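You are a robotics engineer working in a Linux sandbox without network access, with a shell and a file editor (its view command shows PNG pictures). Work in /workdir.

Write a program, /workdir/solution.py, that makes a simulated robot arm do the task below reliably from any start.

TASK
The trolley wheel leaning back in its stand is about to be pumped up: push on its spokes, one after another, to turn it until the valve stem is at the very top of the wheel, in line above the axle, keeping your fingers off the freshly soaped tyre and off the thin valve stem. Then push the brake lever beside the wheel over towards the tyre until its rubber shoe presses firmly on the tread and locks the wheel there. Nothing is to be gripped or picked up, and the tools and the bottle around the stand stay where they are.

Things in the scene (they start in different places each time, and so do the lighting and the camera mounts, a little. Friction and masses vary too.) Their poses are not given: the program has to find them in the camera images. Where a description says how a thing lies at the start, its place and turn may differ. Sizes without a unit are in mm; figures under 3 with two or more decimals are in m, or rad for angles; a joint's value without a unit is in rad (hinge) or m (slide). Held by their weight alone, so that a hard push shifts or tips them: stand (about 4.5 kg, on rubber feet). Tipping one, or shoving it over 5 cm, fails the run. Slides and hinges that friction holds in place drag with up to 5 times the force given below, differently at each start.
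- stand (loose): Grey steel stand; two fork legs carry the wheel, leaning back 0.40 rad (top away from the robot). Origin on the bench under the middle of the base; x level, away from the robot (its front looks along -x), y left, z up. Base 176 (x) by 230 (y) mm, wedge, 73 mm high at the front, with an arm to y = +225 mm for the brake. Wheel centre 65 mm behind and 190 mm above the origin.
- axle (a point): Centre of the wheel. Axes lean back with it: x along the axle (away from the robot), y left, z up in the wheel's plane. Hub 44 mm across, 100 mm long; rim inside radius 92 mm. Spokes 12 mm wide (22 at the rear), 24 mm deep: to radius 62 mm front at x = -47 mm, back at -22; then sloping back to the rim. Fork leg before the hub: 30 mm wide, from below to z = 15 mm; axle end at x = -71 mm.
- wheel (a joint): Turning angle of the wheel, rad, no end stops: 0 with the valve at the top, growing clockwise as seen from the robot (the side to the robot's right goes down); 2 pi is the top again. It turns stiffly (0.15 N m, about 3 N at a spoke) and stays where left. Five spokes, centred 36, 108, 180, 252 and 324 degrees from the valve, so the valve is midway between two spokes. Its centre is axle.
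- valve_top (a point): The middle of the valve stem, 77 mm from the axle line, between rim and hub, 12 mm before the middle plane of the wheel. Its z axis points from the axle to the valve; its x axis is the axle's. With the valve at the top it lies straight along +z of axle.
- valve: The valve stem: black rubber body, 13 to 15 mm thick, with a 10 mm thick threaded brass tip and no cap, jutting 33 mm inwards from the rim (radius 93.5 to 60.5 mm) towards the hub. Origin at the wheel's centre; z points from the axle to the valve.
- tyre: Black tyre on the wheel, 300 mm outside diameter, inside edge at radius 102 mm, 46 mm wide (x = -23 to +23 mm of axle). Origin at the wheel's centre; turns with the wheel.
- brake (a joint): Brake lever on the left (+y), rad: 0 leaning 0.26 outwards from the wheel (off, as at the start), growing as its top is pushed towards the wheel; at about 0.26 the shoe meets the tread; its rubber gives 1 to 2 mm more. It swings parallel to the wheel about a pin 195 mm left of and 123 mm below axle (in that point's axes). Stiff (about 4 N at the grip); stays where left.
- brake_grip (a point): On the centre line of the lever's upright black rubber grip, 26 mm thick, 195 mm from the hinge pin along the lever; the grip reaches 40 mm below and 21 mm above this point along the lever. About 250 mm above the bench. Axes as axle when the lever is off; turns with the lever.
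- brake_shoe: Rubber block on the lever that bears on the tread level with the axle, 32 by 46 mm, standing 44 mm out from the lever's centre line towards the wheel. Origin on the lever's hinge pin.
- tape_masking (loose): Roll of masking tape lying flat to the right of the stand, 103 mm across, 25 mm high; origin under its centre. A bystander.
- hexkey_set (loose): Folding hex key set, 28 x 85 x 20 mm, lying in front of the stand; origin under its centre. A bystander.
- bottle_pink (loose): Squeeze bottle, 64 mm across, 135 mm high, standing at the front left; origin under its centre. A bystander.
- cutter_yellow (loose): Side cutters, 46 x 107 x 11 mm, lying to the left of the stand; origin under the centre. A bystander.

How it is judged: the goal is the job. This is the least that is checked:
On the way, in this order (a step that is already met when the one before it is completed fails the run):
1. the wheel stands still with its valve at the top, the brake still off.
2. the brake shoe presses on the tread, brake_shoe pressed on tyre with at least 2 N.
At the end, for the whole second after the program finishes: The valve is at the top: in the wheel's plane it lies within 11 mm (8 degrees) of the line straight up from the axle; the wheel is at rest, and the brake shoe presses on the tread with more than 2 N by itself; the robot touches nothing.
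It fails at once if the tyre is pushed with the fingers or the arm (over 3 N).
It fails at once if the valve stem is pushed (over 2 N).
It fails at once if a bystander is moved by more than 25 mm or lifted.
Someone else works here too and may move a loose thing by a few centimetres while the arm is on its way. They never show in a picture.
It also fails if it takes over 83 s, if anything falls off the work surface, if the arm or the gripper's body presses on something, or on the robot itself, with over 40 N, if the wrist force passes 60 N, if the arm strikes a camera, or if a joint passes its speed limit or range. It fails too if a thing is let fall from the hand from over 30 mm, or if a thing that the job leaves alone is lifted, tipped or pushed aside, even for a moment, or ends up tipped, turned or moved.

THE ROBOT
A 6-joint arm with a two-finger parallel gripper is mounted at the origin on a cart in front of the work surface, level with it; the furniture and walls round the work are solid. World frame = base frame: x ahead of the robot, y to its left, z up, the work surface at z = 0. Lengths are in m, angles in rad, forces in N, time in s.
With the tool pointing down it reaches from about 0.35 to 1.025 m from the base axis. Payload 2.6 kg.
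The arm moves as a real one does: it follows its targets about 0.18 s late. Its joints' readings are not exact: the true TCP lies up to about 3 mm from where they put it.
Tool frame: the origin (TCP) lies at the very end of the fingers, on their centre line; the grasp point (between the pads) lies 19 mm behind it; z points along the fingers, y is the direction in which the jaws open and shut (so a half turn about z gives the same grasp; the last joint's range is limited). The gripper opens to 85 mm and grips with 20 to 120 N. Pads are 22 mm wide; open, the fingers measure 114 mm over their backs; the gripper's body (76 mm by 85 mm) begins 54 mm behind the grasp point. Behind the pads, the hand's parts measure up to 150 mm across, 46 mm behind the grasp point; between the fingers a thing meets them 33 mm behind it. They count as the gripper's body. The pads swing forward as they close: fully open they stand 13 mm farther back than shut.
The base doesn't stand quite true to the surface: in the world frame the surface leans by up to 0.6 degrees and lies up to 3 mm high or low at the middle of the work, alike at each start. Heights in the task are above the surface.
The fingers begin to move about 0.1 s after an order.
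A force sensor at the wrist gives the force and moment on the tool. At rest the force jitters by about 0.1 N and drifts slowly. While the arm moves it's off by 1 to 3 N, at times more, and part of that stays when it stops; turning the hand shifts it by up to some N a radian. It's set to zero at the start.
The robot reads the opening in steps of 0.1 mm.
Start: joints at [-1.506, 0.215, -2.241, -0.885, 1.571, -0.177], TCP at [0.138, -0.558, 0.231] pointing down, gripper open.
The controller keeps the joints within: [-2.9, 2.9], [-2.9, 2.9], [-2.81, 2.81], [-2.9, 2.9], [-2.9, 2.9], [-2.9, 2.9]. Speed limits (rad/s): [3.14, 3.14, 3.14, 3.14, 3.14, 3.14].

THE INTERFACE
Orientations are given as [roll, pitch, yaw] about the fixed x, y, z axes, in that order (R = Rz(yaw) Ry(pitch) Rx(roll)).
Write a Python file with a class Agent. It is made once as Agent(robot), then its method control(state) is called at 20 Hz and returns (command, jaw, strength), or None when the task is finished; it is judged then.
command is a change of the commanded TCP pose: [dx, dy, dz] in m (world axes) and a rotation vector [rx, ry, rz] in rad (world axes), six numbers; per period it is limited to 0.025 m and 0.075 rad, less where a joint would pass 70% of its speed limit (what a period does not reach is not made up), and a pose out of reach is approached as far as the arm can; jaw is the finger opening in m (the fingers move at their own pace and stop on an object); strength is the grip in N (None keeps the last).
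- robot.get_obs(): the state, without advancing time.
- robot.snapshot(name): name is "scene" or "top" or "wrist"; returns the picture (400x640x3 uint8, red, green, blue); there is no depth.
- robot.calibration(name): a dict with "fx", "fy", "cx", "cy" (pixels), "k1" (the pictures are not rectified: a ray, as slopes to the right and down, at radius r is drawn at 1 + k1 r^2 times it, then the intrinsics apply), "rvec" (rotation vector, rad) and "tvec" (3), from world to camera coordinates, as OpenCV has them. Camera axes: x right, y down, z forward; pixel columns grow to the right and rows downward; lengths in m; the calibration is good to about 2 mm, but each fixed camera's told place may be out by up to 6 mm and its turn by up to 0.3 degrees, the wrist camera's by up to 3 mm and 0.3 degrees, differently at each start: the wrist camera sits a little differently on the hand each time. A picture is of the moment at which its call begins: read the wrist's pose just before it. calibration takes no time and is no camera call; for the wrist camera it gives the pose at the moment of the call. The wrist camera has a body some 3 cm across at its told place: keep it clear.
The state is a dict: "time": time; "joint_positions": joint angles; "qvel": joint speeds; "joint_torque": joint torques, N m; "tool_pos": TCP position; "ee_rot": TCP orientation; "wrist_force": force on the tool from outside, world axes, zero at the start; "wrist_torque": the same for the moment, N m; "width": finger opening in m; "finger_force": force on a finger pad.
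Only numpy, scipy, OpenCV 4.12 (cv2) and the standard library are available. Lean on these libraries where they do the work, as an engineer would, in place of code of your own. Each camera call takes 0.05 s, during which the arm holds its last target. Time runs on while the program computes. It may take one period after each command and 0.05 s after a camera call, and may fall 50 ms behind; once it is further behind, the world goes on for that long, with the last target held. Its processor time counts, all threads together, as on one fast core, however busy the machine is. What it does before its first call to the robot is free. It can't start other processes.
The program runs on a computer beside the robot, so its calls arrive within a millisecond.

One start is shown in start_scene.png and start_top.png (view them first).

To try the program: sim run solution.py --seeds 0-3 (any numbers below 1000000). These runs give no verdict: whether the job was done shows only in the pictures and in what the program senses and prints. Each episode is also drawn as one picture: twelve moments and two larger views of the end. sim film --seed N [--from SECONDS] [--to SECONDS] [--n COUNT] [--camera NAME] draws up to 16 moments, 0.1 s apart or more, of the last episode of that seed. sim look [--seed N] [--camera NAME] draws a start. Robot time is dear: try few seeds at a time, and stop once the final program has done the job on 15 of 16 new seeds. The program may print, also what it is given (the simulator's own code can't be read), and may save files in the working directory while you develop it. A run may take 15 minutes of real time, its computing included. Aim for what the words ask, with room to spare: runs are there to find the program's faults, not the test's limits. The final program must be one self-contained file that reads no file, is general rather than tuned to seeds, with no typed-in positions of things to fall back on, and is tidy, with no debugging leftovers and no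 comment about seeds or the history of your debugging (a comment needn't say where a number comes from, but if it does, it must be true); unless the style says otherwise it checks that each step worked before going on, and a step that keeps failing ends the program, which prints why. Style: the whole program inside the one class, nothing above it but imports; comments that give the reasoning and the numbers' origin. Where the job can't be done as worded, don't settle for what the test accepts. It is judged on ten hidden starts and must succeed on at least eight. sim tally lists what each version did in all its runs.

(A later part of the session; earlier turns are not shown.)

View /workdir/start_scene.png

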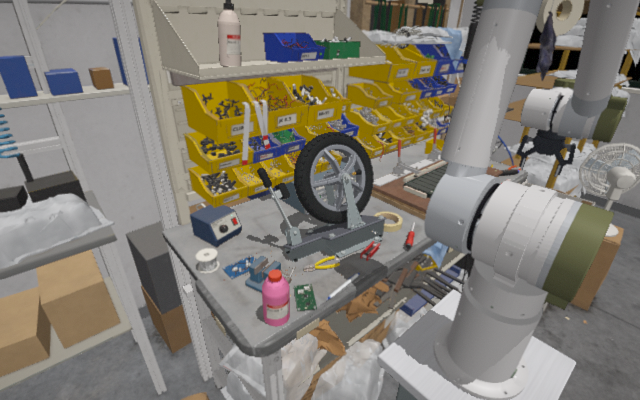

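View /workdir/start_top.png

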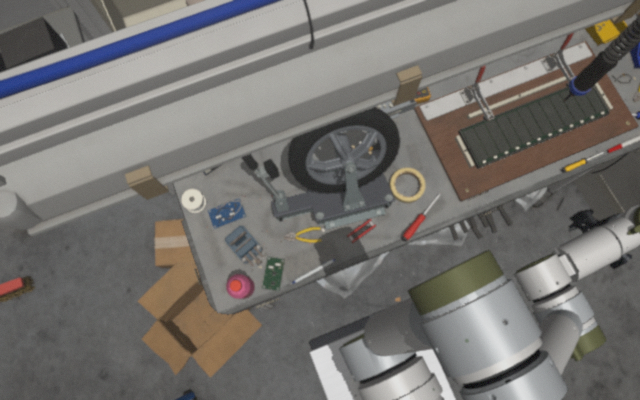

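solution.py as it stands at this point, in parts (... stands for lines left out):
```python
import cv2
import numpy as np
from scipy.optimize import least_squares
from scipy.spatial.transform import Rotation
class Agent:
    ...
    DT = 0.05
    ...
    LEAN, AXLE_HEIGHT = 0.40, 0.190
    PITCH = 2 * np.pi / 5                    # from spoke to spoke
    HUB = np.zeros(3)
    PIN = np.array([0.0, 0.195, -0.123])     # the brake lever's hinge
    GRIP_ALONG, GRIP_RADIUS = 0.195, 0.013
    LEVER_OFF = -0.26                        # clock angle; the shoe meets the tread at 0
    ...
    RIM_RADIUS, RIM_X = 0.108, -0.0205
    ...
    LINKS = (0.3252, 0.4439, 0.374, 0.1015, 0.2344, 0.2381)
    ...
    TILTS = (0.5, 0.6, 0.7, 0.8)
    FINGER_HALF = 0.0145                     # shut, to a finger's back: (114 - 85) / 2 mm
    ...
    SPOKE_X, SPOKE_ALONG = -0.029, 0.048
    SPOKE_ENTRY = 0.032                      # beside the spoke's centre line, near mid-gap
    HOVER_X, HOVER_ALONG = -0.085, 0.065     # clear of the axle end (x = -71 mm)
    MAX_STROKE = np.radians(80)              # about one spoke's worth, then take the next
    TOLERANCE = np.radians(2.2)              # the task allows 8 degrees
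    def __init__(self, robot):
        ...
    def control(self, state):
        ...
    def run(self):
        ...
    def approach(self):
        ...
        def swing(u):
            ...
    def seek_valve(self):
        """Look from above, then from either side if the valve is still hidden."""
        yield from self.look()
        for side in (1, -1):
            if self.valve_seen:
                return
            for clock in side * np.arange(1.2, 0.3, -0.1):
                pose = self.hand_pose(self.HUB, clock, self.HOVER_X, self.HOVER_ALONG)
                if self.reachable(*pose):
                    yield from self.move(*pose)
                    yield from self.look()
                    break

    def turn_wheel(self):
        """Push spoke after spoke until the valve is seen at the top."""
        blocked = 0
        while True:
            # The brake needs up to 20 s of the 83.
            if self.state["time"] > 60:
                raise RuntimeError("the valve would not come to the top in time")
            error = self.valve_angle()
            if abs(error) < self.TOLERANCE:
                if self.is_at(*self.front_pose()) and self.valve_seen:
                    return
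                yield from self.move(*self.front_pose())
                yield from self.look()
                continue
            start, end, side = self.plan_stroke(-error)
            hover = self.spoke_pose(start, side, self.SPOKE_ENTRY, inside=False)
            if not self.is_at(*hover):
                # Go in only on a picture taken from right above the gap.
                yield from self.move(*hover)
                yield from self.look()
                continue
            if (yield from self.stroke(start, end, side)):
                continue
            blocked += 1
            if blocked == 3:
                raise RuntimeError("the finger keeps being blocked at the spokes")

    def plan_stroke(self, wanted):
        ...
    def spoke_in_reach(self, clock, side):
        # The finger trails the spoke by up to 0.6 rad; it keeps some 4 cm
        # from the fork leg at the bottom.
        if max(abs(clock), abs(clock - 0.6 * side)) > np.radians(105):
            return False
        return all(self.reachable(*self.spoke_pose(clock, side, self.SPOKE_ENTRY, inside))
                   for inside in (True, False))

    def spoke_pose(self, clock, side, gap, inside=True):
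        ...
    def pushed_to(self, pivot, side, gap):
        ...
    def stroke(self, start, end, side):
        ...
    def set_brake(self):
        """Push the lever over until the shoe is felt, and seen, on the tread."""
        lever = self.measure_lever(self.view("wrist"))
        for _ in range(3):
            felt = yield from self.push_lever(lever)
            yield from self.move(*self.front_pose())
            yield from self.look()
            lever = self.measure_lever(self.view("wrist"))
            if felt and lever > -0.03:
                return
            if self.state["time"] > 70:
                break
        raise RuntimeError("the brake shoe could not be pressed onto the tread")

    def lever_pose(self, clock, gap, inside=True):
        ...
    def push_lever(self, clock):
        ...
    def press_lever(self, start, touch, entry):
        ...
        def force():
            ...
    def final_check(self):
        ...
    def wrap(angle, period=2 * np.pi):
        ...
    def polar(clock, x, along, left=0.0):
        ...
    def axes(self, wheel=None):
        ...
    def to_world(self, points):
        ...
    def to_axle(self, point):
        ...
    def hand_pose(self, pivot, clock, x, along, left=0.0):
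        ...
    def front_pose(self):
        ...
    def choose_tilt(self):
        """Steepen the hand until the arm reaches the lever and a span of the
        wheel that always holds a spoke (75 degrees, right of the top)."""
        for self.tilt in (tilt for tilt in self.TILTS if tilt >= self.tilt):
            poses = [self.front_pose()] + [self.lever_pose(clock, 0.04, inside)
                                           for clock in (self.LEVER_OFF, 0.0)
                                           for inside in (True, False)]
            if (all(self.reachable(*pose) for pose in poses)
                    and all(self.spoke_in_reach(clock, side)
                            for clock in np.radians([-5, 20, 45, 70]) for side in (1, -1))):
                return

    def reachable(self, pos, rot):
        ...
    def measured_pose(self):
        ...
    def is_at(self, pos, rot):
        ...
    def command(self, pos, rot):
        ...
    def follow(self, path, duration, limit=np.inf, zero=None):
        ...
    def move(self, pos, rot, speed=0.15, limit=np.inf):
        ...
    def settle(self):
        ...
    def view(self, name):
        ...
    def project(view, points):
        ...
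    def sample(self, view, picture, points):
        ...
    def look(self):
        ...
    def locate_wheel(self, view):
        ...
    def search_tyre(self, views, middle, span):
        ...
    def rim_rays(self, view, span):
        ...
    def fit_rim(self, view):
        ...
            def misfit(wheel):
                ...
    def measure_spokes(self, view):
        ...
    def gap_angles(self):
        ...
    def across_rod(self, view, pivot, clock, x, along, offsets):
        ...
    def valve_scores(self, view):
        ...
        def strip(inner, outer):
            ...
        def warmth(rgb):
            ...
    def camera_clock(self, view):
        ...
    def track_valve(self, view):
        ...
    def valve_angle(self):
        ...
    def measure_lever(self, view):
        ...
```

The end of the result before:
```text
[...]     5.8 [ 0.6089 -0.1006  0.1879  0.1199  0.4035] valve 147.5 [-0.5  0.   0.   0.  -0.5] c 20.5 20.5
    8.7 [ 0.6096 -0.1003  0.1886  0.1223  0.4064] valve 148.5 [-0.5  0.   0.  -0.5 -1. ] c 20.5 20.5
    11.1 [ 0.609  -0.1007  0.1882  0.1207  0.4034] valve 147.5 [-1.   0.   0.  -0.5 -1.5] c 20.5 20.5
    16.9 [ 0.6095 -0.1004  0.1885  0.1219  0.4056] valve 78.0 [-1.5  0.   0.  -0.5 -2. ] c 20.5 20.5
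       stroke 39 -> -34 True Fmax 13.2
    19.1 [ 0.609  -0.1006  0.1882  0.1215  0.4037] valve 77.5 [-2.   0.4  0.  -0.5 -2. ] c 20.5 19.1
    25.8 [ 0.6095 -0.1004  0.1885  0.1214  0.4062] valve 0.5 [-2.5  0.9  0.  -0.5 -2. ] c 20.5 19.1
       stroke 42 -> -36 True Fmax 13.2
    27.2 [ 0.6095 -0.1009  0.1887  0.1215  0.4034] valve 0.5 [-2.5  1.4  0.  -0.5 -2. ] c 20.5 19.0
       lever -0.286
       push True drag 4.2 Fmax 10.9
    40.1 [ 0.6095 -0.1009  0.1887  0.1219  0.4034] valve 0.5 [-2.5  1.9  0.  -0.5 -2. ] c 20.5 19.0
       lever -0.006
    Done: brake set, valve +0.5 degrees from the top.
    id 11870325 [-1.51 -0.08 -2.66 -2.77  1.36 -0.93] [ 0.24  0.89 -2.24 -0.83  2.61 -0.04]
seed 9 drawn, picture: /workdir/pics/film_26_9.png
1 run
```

```bash
cd /workdir; cp dev/run.py dev/touch.py; cat >> dev/touch.py <<'E'
    def search_tyre(s,views,m,sp):
        sc,w=super().search_tyre(views,m,sp)
        if len(views)==2:
            a=s.id%628/100; w=w+[.04*np.cos(a),.04*np.sin(a),0,0,0]; print('fake',w)
        return sc,w
    def run(s):
        yield from s.approach()
        yield from s.look()
        c=s.wrap(s.spoke-.3,s.PITCH)+.3
        yield from s.move(*s.hand_pose(s.HUB,c,-.085,.065)); yield from s.look()
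        yield from s.move(*s.hand_pose(s.HUB,c,-.064,.042),speed=.06); yield from s.settle()
        z=s.state['wrist_force'].copy()
        for i in range(110):
            yield s.command(*s.hand_pose(s.HUB,c,-.064+i*.0002,.042))
            if np.linalg.norm(s.state['wrist_force']-z)>2.5: break
        print('corner x at touch %.1f mm'%(1e3*(s.to_axle(s.state['tool_pos'])[0]+.011*np.sin(s.tilt))),i,s.tilt)
        yield from s.move(*s.hand_pose(s.HUB,c,-.085,.065))
E
sim run dev/touch.py --seeds 10-13 | grep -v drawn
```

```text
seed 10: ran (10.82 s, 0.12 s of it while the program computed)
  peaks (forces smoothed over 0.04 s; joint_speed as a share of its limit): {'wrist_N': 6.72, 'joint_speed': 0.18}
  printed:
    fake [ 0.5644 -0.0724  0.19   -0.12    0.4   ]
    3.6 [ 0.6012 -0.0973  0.1866 -0.0354  0.4069] valve -176.0 [-0.5  0.   0.   0.  -0.5] c 20.5 20.5
    4.8 [ 0.6012 -0.0976  0.1866 -0.0349  0.4061] valve -175.5 [-1.  0.  0.  0. -1.] c 20.5 20.5
    corner x at touch -44.6 mm 61 0.8
    id 15692721 [-1.51 -0.22 -2.55 -1.56  1.57 -0.34] [-0.38  0.32 -2.24 -0.73  1.76 -0.18]
seed 11: ran (11.35 s, 0.1 s of it while the program computed)
  peaks (forces smoothed over 0.04 s; joint_speed as a share of its limit): {'wrist_N': 9.06, 'joint_speed': 0.24}
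  printed:
    fake [ 0.608  -0.1245  0.19    0.04    0.4   ]
    3.6 [ 0.573  -0.1248  0.1863  0.0522  0.4085] valve 179.5 [ 0.   0.   0.  -0.5 -0.5] c 20.5 20.5
    4.8 [ 0.5733 -0.1245  0.1857  0.0522  0.4096] valve -180.0 [ 0.  0.  0. -1. -1.] c 20.5 20.5
    corner x at touch -45.1 mm 71 0.5
    id 12722651 [-1.51 -0.09 -2.71 -2.32  1.57 -0.55] [-0.57  0.67 -2.24 -0.84  1.95 -0.18]
seed 12: ran (11.62 s, 0.12 s of it while the program computed)
  peaks (forces smoothed over 0.04 s; joint_speed as a share of its limit): {'wrist_N': 7.92, 'joint_speed': 0.25}
  printed:
    fake [ 0.6195 -0.0747  0.19   -0.16    0.4   ]
    3.7 [ 0.5831 -0.0892  0.1904 -0.087   0.4071] valve -170.5 [-0.5  0.   0.   0.  -0.5] c 20.5 20.5
    4.9 [ 0.5834 -0.0896  0.1901 -0.0867  0.4055] valve -170.0 [-1.  0.  0.  0. -1.] c 20.5 20.5
    corner x at touch -44.2 mm 76 0.5
    id 3549498 [-1.51 -0.07 -2.71 -2.39  1.57 -0.21] [-0.35  0.69 -2.24 -0.86  1.91 -0.15]
seed 13: ran (11.52 s, 0.12 s of it while the program computed)
  peaks (forces smoothed over 0.04 s; joint_speed as a share of its limit): {'wrist_N': 8.7, 'joint_speed': 0.31}
  printed:
    fake [ 0.5476 -0.1385  0.19   -0.08    0.4   ]
    3.7 [ 0.5777 -0.1101  0.1897 -0.0613  0.403 ] valve 167.0 [ 0.   0.   0.  -0.5 -0.5] c 20.5 20.5
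    5.0 [ 0.5779 -0.1098  0.1894 -0.0617  0.4047] valve 167.0 [ 0.  0.  0. -1. -1.] c 20.5 20.5
    corner x at touch -44.2 mm 71 0.6
    id 1035321 [-1.51 -0.2  -2.71 -2.28  1.57 -0.46] [-0.38  0.62 -2.24 -0.82  1.85 -0.18]
4 run
```

```bash
cd /workdir; python3 - <<'E'
s=open('solution.py').read()
def sub(a,b):
    global s
    assert a in s,a
    s=s.replace(a,b)
sub('''        for self.tilt in (tilt for tilt in self.TILTS if tilt >= self.tilt):
''','''        for tilt in self.TILTS[self.TILTS.index(self.tilt):]:
            self.tilt = tilt
''')
sub('''still hidden."""
        yield from self.look()''','''still hidden."""
        self.tilt = self.TILTS[0]            # to be chosen anew, on the exact pose
        yield from self.look()''')
sub('''it keeps some 4 cm
        # from the fork leg at the bottom.''','''it must stay well
        # clear of the fork leg at the bottom.''')
sub('''            # The brake needs up to 20 s of the 83.
            if self.state["time"] > 60:''','''            # The brake needs 14 s of the 83.
            if self.state["time"] > 68:''')
sub('''            if felt and lever > -0.03:
                return
            if self.state["time"] > 70:
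                break''','''            if felt and lever > -0.03:       # upright to within 6 mm at the grip
                return
            if self.state["time"] > 72:      # too late for another try
                break''')
open('solution.py','w').write(s)
E
sed -n 60,330p solution.py; awk 'length>100' solution.py; sim run solution.py --seeds 100-107
```

```text
        self.lever_drag = []                 # forces felt over the lever's free travel
        self.progress = 0.0                  # how far along its path the last motion got
        self.script = self.run()

    def control(self, state):
        self.state = state
        command = next(self.script, None)
        return None if command is None else (command, 0.0, 60.0)

    # ------------------------------------------------------------------ the job

    def run(self):
        try:
            yield from self.approach()
            yield from self.seek_valve()
            yield from self.turn_wheel()
            yield from self.set_brake()
            self.final_check()
        except RuntimeError as reason:
            print(f"Stopped at {self.state['time']:.1f} s: {reason}")

    def approach(self):
        """Find the wheel in the fixed cameras and swing round to face it."""
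        self.pos, self.rot = self.measured_pose()
        views = [self.view("scene"), self.view("top")]
        # Anywhere in reach ahead of the robot, facing it.
        score, self.wheel = self.search_tyre(views, [0.65, 0.0, 0.0], [0.25, 0.40, 0.6])
        if score < 0.5:
            raise RuntimeError("no wheel found in the fixed cameras")
        self.choose_tilt()
        # Stop 10 cm short of the tyre: the stand may be moved while the arm is on its way.
        goal, goal_rot = self.hand_pose(self.HUB, 0.0, -0.125, 0.125)
        start, start_rot = self.pos, self.rot
        ends = [np.array([np.arctan2(p[1], p[0]), np.hypot(p[0], p[1]), p[2]])
                for p in (start, goal)]
        turn = (goal_rot * start_rot.inv()).as_rotvec()

        def swing(u):
            # An arc about the base, arched over whatever lies on the bench.
            azimuth, radius, z = ends[0] + u * (ends[1] - ends[0])
            pos = [radius * np.cos(azimuth), radius * np.sin(azimuth), z + 0.3 * u * (1 - u)]
            return np.array(pos), Rotation.from_rotvec(u * turn) * start_rot

        yield from self.follow(swing, 3.0)

    def seek_valve(self):
        """Look from above, then from either side if the valve is still hidden."""
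        self.tilt = self.TILTS[0]            # to be chosen anew, on the exact pose
        yield from self.look()
        for side in (1, -1):
            if self.valve_seen:
                return
            for clock in side * np.arange(1.2, 0.3, -0.1):
                pose = self.hand_pose(self.HUB, clock, self.HOVER_X, self.HOVER_ALONG)
                if self.reachable(*pose):
                    yield from self.move(*pose)
                    yield from self.look()
                    break

    def turn_wheel(self):
        """Push spoke after spoke until the valve is seen at the top."""
        blocked = 0
        while True:
            # The brake needs 14 s of the 83.
            if self.state["time"] > 68:
                raise RuntimeError("the valve would not come to the top in time")
            error = self.valve_angle()
            if abs(error) < self.TOLERANCE:
                if self.is_at(*self.front_pose()) and self.valve_seen:
                    return
                yield from self.move(*self.front_pose())
                yield from self.look()
                continue
            start, end, side = self.plan_stroke(-error)
            hover = self.spoke_pose(start, side, self.SPOKE_ENTRY, inside=False)
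            if not self.is_at(*hover):
                # Go in only on a picture taken from right above the gap.
                yield from self.move(*hover)
                yield from self.look()
                continue
            if (yield from self.stroke(start, end, side)):
                continue
            blocked += 1
            if blocked == 3:
                raise RuntimeError("the finger keeps being blocked at the spokes")

    def plan_stroke(self, wanted):
        """Choose the spoke that can be pushed furthest: (from, to, direction)."""
        side = 1 if wanted > 0 else -1
        travel = abs(wanted) / np.ceil(abs(wanted) / self.MAX_STROKE)
        best = None
        for start in self.wrap(self.spoke + self.PITCH * np.arange(5)):
            reached = 0.0
            for step in np.linspace(0, travel, 9):
                if not self.spoke_in_reach(start + side * step, side):
                    break
                reached = step
            # Among equals, stay where the arm is least folded: a little right of the top.
            merit = reached - 0.05 * abs(start + side * reached / 2 - 0.3)
            if reached > 0 and (best is None or merit > best[0]):
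                best = (merit, start, start + side * reached, side)
        if best is None:
            raise RuntimeError("no spoke is within the arm's reach")
        return best[1:]

    def spoke_in_reach(self, clock, side):
        # The finger trails the spoke by up to 0.6 rad; it must stay well
        # clear of the fork leg at the bottom.
        if max(abs(clock), abs(clock - 0.6 * side)) > np.radians(105):
            return False
        return all(self.reachable(*self.spoke_pose(clock, side, self.SPOKE_ENTRY, inside))
                   for inside in (True, False))

    def spoke_pose(self, clock, side, gap, inside=True):
        """The hand `gap` behind the spoke at `clock`, ready to push towards `side`."""
        if not inside:
            return self.hand_pose(self.HUB, clock, self.HOVER_X, self.HOVER_ALONG, side * gap)
        # The tilt puts a corner of the 22 mm wide pads deeper than the TCP.
        x = self.SPOKE_X - 0.011 * np.sin(self.tilt)
        return self.hand_pose(self.HUB, clock, x, self.SPOKE_ALONG, side * gap)

    def pushed_to(self, pivot, side, gap):
        """Clock angle of a ray from `pivot` that lies `gap` ahead of the measured
        TCP. The arm gives about 0.4 mm per newton, so its target would not do."""
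        _, y, z = self.to_axle(self.state["tool_pos"]) - pivot
        return np.arctan2(-y, z) + side * np.arcsin(gap / np.hypot(y, z))

    def stroke(self, start, end, side):
        """One push on one spoke, then a look. False if the finger was blocked."""
        entry, contact = self.SPOKE_ENTRY, self.contact[side]
        is_last = abs(self.valve_angle() + end - start) < self.TOLERANCE
        target = reached = start
        # Going in, nothing should be felt beyond the sensor's 3 N of error.
        free = yield from self.move(*self.spoke_pose(start, side, entry), speed=0.07, limit=6.0)
        if free:
            # The hand turns with the wheel, so the finger hardly slides on the
            # spoke. That takes up to 15 N (5 x 3 N), plus the finger's friction.
            zero = self.state["wrist_force"].copy()
            yield from self.move(*self.spoke_pose(start, side, contact), speed=0.03)
            # The arm's give leaves the wheel short; the last stroke makes that up.
            for _ in range(4 if is_last else 1):
                origin, rest = target, end - reached
                free = yield from self.follow(
                    lambda u: self.spoke_pose(origin + u * rest, side, contact),
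                    0.3 + abs(rest) / 0.6, limit=28.0, zero=zero)
                target = origin + self.progress * rest
                yield from self.settle()
                reached = self.pushed_to(self.HUB, side, contact)
                if not free or side * (end - reached) < np.radians(0.6):
                    break
            yield from self.move(*self.spoke_pose(reached, side, entry - 0.004), speed=0.04)
        yield from self.move(*self.spoke_pose(reached, side, entry, inside=False))
        self.spoke += reached - start
        expected = self.spoke
        yield from self.look()
        if free:
            # What the wheel overshot by tells where the finger really bears on
            # a spoke, the camera's mounting error included.
            overshoot = side * (self.spoke - expected)
            self.contact[side] += np.clip(overshoot * self.SPOKE_ALONG, -0.004, 0.004)
        return free

    def set_brake(self):
        """Push the lever over until the shoe is felt, and seen, on the tread."""
        lever = self.measure_lever(self.view("wrist"))
        for _ in range(3):
            felt = yield from self.push_lever(lever)
            yield from self.move(*self.front_pose())
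            yield from self.look()
            lever = self.measure_lever(self.view("wrist"))
            if felt and lever > -0.03:       # upright to within 6 mm at the grip
                return
            if self.state["time"] > 72:      # too late for another try
                break
        raise RuntimeError("the brake shoe could not be pressed onto the tread")

    def lever_pose(self, clock, gap, inside=True):
        """The hand `gap` outside the lever at `clock`. Inside, the tip is 14 mm
        past the grip's middle, so that the flat of a finger's back bears on it."""
        x, along = (0.014, -0.008) if inside else (-0.06, 0.03)
        return self.hand_pose(self.PIN, clock, x, self.GRIP_ALONG + along, gap)

    def push_lever(self, clock):
        """One push on the lever, now at `clock`. True if the shoe was felt."""
        touch = self.FINGER_HALF + self.GRIP_RADIUS
        entry = touch + 0.012
        felt = False
        yield from self.move(*self.lever_pose(clock, entry, inside=False))
        if (yield from self.move(*self.lever_pose(clock, entry), speed=0.07, limit=6.0)):
            yield from self.settle()
            felt = yield from self.press_lever(clock, touch, entry)
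            clock = self.pushed_to(self.PIN, 1, touch)
            yield from self.move(*self.lever_pose(clock, entry), speed=0.03)
        yield from self.move(*self.lever_pose(clock, entry, inside=False))
        return felt

    def press_lever(self, start, touch, entry):
        """Swing the hand about the lever's hinge until the force climbs above the drag."""
        zero, left = self.state["wrist_force"].copy(), self.axes().apply([0, 1, 0])

        def force():
            return (self.state["wrist_force"] - zero) @ left

        clock = start - (entry - touch) / self.GRIP_ALONG
        while True:
            lever = self.pushed_to(self.PIN, 1, touch)
            # The drag is learned on the free travel, once the finger bears.
            if start + 0.06 < lever < -0.04:
                self.lever_drag.append(force())
            # 4 N more at the grip, 6 N with the arm's lag, is 9 N at the shoe.
            # Much more would do harm: the stand began to slide at 16 N in trials.
            firm = 4.0 + (np.median(self.lever_drag) if self.lever_drag else 4.0)
            if lever > -0.04 and force() > firm:
                # The sensor errs while the arm moves, so ask it again at rest.
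                yield from self.settle()
                if force() > firm:
                    return True
            if force() > 28.0 or lever > 0.06:
                return False
            # Briskly over the free travel, creeping over the last centimetre.
            clock += self.DT * np.interp(lever, [-0.08, -0.03], [0.02, 0.005]) / self.GRIP_ALONG
            yield self.command(*self.lever_pose(clock, touch))

    def final_check(self):
        """The hand stands back, touching nothing; the valve must have stayed put."""
        error = np.degrees(self.valve_angle())
        if abs(error) > 6:
            raise RuntimeError(f"braking left the valve {error:+.1f} degrees from the top")
        print(f"Done: brake set, valve {error:+.1f} degrees from the top.")

    # ---------------------------------------------------------------- geometry

    @staticmethod
    def wrap(angle, period=2 * np.pi):
        return (angle + period / 2) % period - period / 2

    @staticmethod
    def polar(clock, x, along, left=0.0):
        """Points `along` a ray at `clock` and to the `left` (anticlockwise) of it."""
        clock, x, along, left = np.broadcast_arrays(clock, x, along, left)
        sin, cos = np.sin(clock), np.cos(clock)
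        return np.stack([x, left * cos - along * sin, along * cos + left * sin], -1)

    def axes(self, wheel=None):
        yaw, lean = (self.wheel if wheel is None else wheel)[3:]
        return Rotation.from_euler("yz", [lean, yaw])

    def to_world(self, points):
        return self.wheel[:3] + points @ self.axes().as_matrix().T

    def to_axle(self, point):
        return self.axes().inv().apply(point - self.wheel[:3])

    def hand_pose(self, pivot, clock, x, along, left=0.0):
        """TCP pose beside the ray at `clock` from `pivot`: the fingers' backs
        parallel to the ray, the camera on its outer side."""
        along_axle = Rotation.from_matrix([[0, 0, 1], [0, -1, 0], [1, 0, 0]])
        rot = self.axes() * Rotation.from_euler("yx", [self.tilt, clock]) * along_axle
        return self.to_world(pivot + self.polar(clock, x, along, left)), rot

    def front_pose(self):
        """Before the wheel, with the rim, the top gap and the lever all in view."""
        return self.hand_pose(self.HUB, 0.0, -0.09, 0.09, 0.03)

    def choose_tilt(self):
        """Steepen the hand until the arm reaches the lever and a span of the
        wheel that always holds a spoke (75 degrees, right of the top)."""
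        for tilt in self.TILTS[self.TILTS.index(self.tilt):]:
            self.tilt = tilt
            poses = [self.front_pose()] + [self.lever_pose(clock, 0.04, inside)
                                           for clock in (self.LEVER_OFF, 0.0)
seed 100: ran (47.48 s, 0.12 s of it while the program computed)
  peaks (forces smoothed over 0.04 s; joint_speed as a share of its limit): {'wrist_N': 14.99, 'joint_speed': 0.25}
  printed:
    Done: brake set, valve -0.5 degrees from the top.
seed 101: ran (37.17 s, 0.12 s of it while the program computed)
  peaks (forces smoothed over 0.04 s; joint_speed as a share of its limit): {'wrist_N': 17.37, 'joint_speed': 0.25}
  printed:
    Done: brake set, valve +0.0 degrees from the top.
seed 102: ran (37.67 s, 0.12 s of it while the program computed)
  peaks (forces smoothed over 0.04 s; joint_speed as a share of its limit): {'wrist_N': 16.12, 'joint_speed': 0.25}
  printed:
    Done: brake set, valve +1.0 degrees from the top.
seed 103: ran (33.32 s, 0.12 s of it while the program computed)
  peaks (forces smoothed over 0.04 s; joint_speed as a share of its limit): {'wrist_N': 11.91, 'joint_speed': 0.26}
  printed:
    Done: brake set, valve +1.0 degrees from the top.
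seed 104: ran (42.06 s, 0.11 s of it while the program computed)
  peaks (forces smoothed over 0.04 s; joint_speed as a share of its limit): {'wrist_N': 15.83, 'joint_speed': 0.28}
  printed:
    Done: brake set, valve +0.0 degrees from the top.
seed 105: ran (37.17 s, 0.12 s of it while the program computed)
  peaks (forces smoothed over 0.04 s; joint_speed as a share of its limit): {'wrist_N': 18.1, 'joint_speed': 0.26}
  printed:
    Done: brake set, valve +0.0 degrees from the top.
seed 106: ran (45.93 s, 0.12 s of it while the program computed)
  peaks (forces smoothed over 0.04 s; joint_speed as a share of its limit): {'wrist_N': 10.81, 'joint_speed': 0.24}
  printed:
    Done: brake set, valve -0.5 degrees from the top.
seed 107: ran (37.24 s, 0.14 s of it while the program computed)
  peaks (forces smoothed over 0.04 s; joint_speed as a share of its limit): {'wrist_N': 11.73, 'joint_speed': 0.27}
  printed:
    Done: brake set, valve -0.5 degrees from the top.
seed 100 drawn, picture: /workdir/pics/film_38_100.png
seed 101 drawn, picture: /workdir/pics/film_38_101.png
seed 102 drawn, picture: /workdir/pics/film_38_102.png
seed 103 drawn, picture: /workdir/pics/film_38_103.png
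seed 104 drawn, picture: /workdir/pics/film_38_104.png
seed 105 drawn, picture: /workdir/pics/film_38_105.png
seed 106 drawn, picture: /workdir/pics/film_38_106.png
seed 107 drawn, picture: /workdir/pics/film_38_107.png
8 run
```

```bash
cd /workdir; sim run solution.py --seeds 108-115 | grep -v printed; sim tally; python3 - <<'E'
import cv2,glob,numpy as np
ims=[cv2.imread(sorted(glob.glob('/workdir/pics/film_*_%d.png'%s))[-1]) for s in range(100,116)]
ims=[cv2.resize(i[675:,:600],(480,360)) for i in ims]
cv2.imwrite('/workdir/dev/a.png',np.vstack([np.hstack(ims[i:i+4]) for i in range(0,16,4)]))
E
sim film --seed 105 --from 15 --to 35 --n 16 --camera wrist
```

View /workdir/dev/a.png

```text
seed 108: ran (37.18 s, 0.12 s of it while the program computed)
  peaks (forces smoothed over 0.04 s; joint_speed as a share of its limit): {'wrist_N': 18.75, 'joint_speed': 0.25}
    Done: brake set, valve -1.0 degrees from the top.
seed 109: ran (36.86 s, 0.11 s of it while the program computed)
  peaks (forces smoothed over 0.04 s; joint_speed as a share of its limit): {'wrist_N': 14.38, 'joint_speed': 0.26}
    Done: brake set, valve -1.0 degrees from the top.
seed 110: ran (37.13 s, 0.12 s of it while the program computed)
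  peaks (forces smoothed over 0.04 s; joint_speed as a share of its limit): {'wrist_N': 15.07, 'joint_speed': 0.25}
    Done: brake set, valve +0.0 degrees from the top.
seed 111: ran (45.38 s, 0.13 s of it while the program computed)
  peaks (forces smoothed over 0.04 s; joint_speed as a share of its limit): {'wrist_N': 16.55, 'joint_speed': 0.26}
    Done: brake set, valve +1.5 degrees from the top.
seed 112: ran (32.36 s, 0.11 s of it while the program computed)
  peaks (forces smoothed over 0.04 s; joint_speed as a share of its limit): {'wrist_N': 11.14, 'joint_speed': 0.3}
    Done: brake set, valve +0.0 degrees from the top.
seed 113: ran (37.63 s, 0.12 s of it while the program computed)
  peaks (forces smoothed over 0.04 s; joint_speed as a share of its limit): {'wrist_N': 12.6, 'joint_speed': 0.25}
    Done: brake set, valve +1.0 degrees from the top.
seed 114: ran (37.42 s, 0.12 s of it while the program computed)
  peaks (forces smoothed over 0.04 s; joint_speed as a share of its limit): {'wrist_N': 11.24, 'joint_speed': 0.28}
    Done: brake set, valve +0.0 degrees from the top.
seed 115: ran (32.58 s, 0.13 s of it while the program computed)
  peaks (forces smoothed over 0.04 s; joint_speed as a share of its limit): {'wrist_N': 14.65, 'joint_speed': 0.25}
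    Done: brake set, valve +1.5 degrees from the top.
seed 108 drawn, picture: /workdir/pics/film_46_108.png
seed 109 drawn, picture: /workdir/pics/film_46_109.png
seed 110 drawn, picture: /workdir/pics/film_46_110.png
seed 111 drawn, picture: /workdir/pics/film_46_111.png
seed 112 drawn, picture: /workdir/pics/film_46_112.png
seed 113 drawn, picture: /workdir/pics/film_46_113.png
seed 114 drawn, picture: /workdir/pics/film_46_114.png
seed 115 drawn, picture: /workdir/pics/film_46_115.png
8 run
versions 1-1: 4 runs
version 2, dev/p1.py: 1 runs, on seeds 0; peak wrist force 1 N, highest fall 0 mm, largest shift of a thing to be left alone 0 mm
version 3, dev/p2.py: 4 runs, on seeds 0-3; peak wrist force 1 N, highest fall 0 mm, largest shift of a thing to be left alone 0 mm
version 4, dev/run.py: 1 runs, on seeds 0; peak wrist force 18 N, highest fall 0 mm, largest shift of a thing to be left alone 0 mm
version 5, dev/run.py: 2 runs, on seeds 0-1; peak wrist force 19 N, highest fall 0 mm, largest shift of a thing to be left alone 7 mm
version 6, dev/hold.py: 1 runs, on seeds 1; peak wrist force 24 N, highest fall 0 mm, largest shift of a thing to be left alone 0 mm
version 7, dev/run.py: 6 runs, on seeds 2-7; peak wrist force 14 N, highest fall 0 mm, largest shift of a thing to be left alone 0 mm
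version 8, dev/steep.py: 1 runs, on seeds 7; peak wrist force 5 N, highest fall 0 mm, largest shift of a thing to be left alone 0 mm
version 9, dev/run.py: 4 runs, on seeds 8-11; peak wrist force 18 N, highest fall 0 mm, largest shift of a thing to be left alone 0 mm
version 10, dev/steep.py: 1 runs, on seeds 7; peak wrist force 11 N, highest fall 0 mm, largest shift of a thing to be left alone 0 mm
version 11, dev/run.py: 1 runs, on seeds 9; peak wrist force 12 N, highest fall 0 mm, largest shift of a thing to be left alone 0 mm
version 12, dev/touch.py: 4 runs, on seeds 10-13; peak wrist force 9 N, highest fall 0 mm, largest shift of a thing to be left alone 0 mm
version 13, solution.py as it stands: 16 runs, on seeds 100-115; peak wrist force 19 N, highest fall 0 mm, largest shift of a thing to be left alone 0 mm
picture: /workdir/pics/part_1_105.png
```

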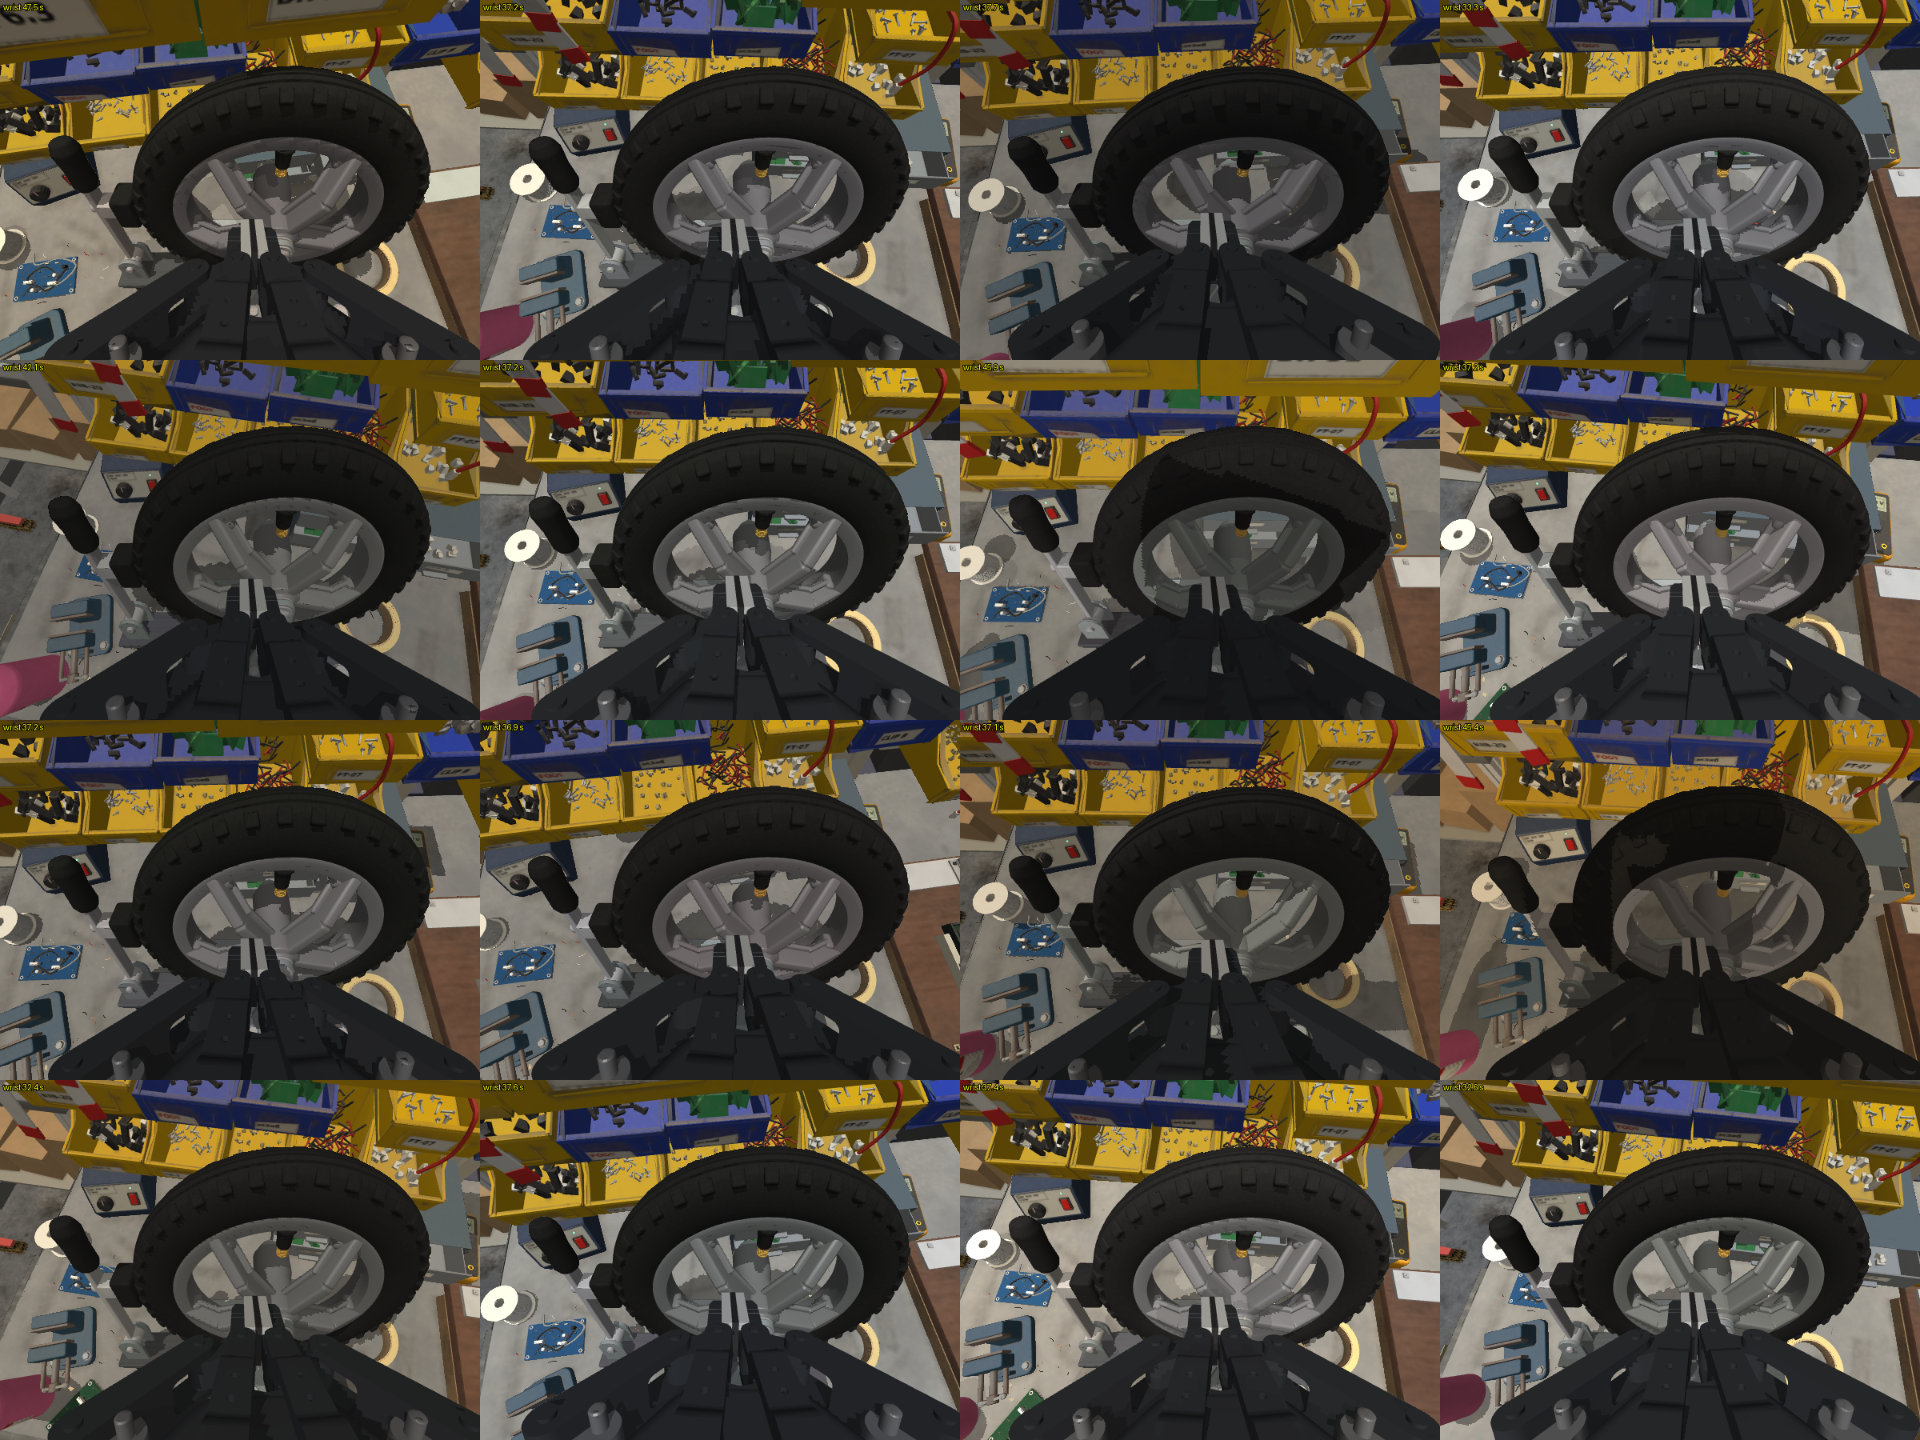

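View /workdir/pics/part_1_105.png

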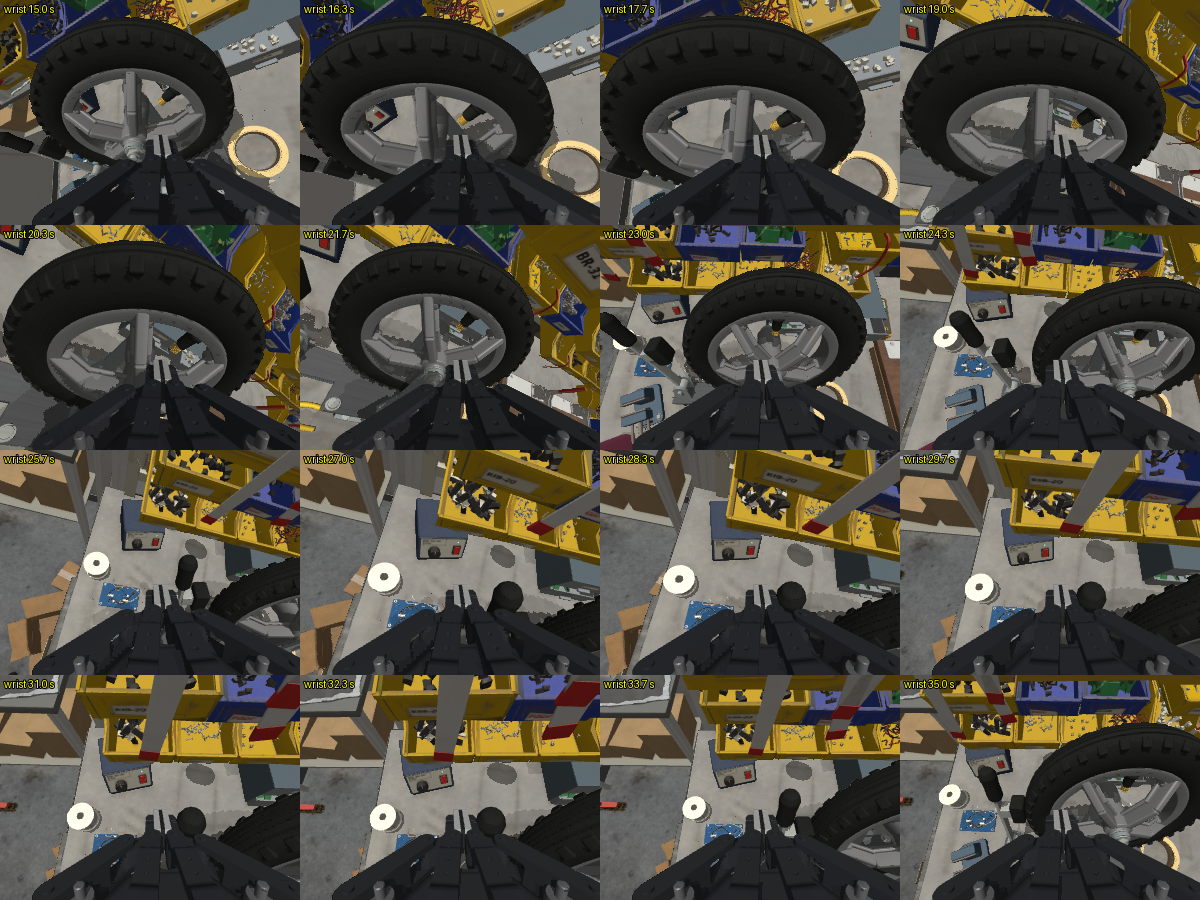

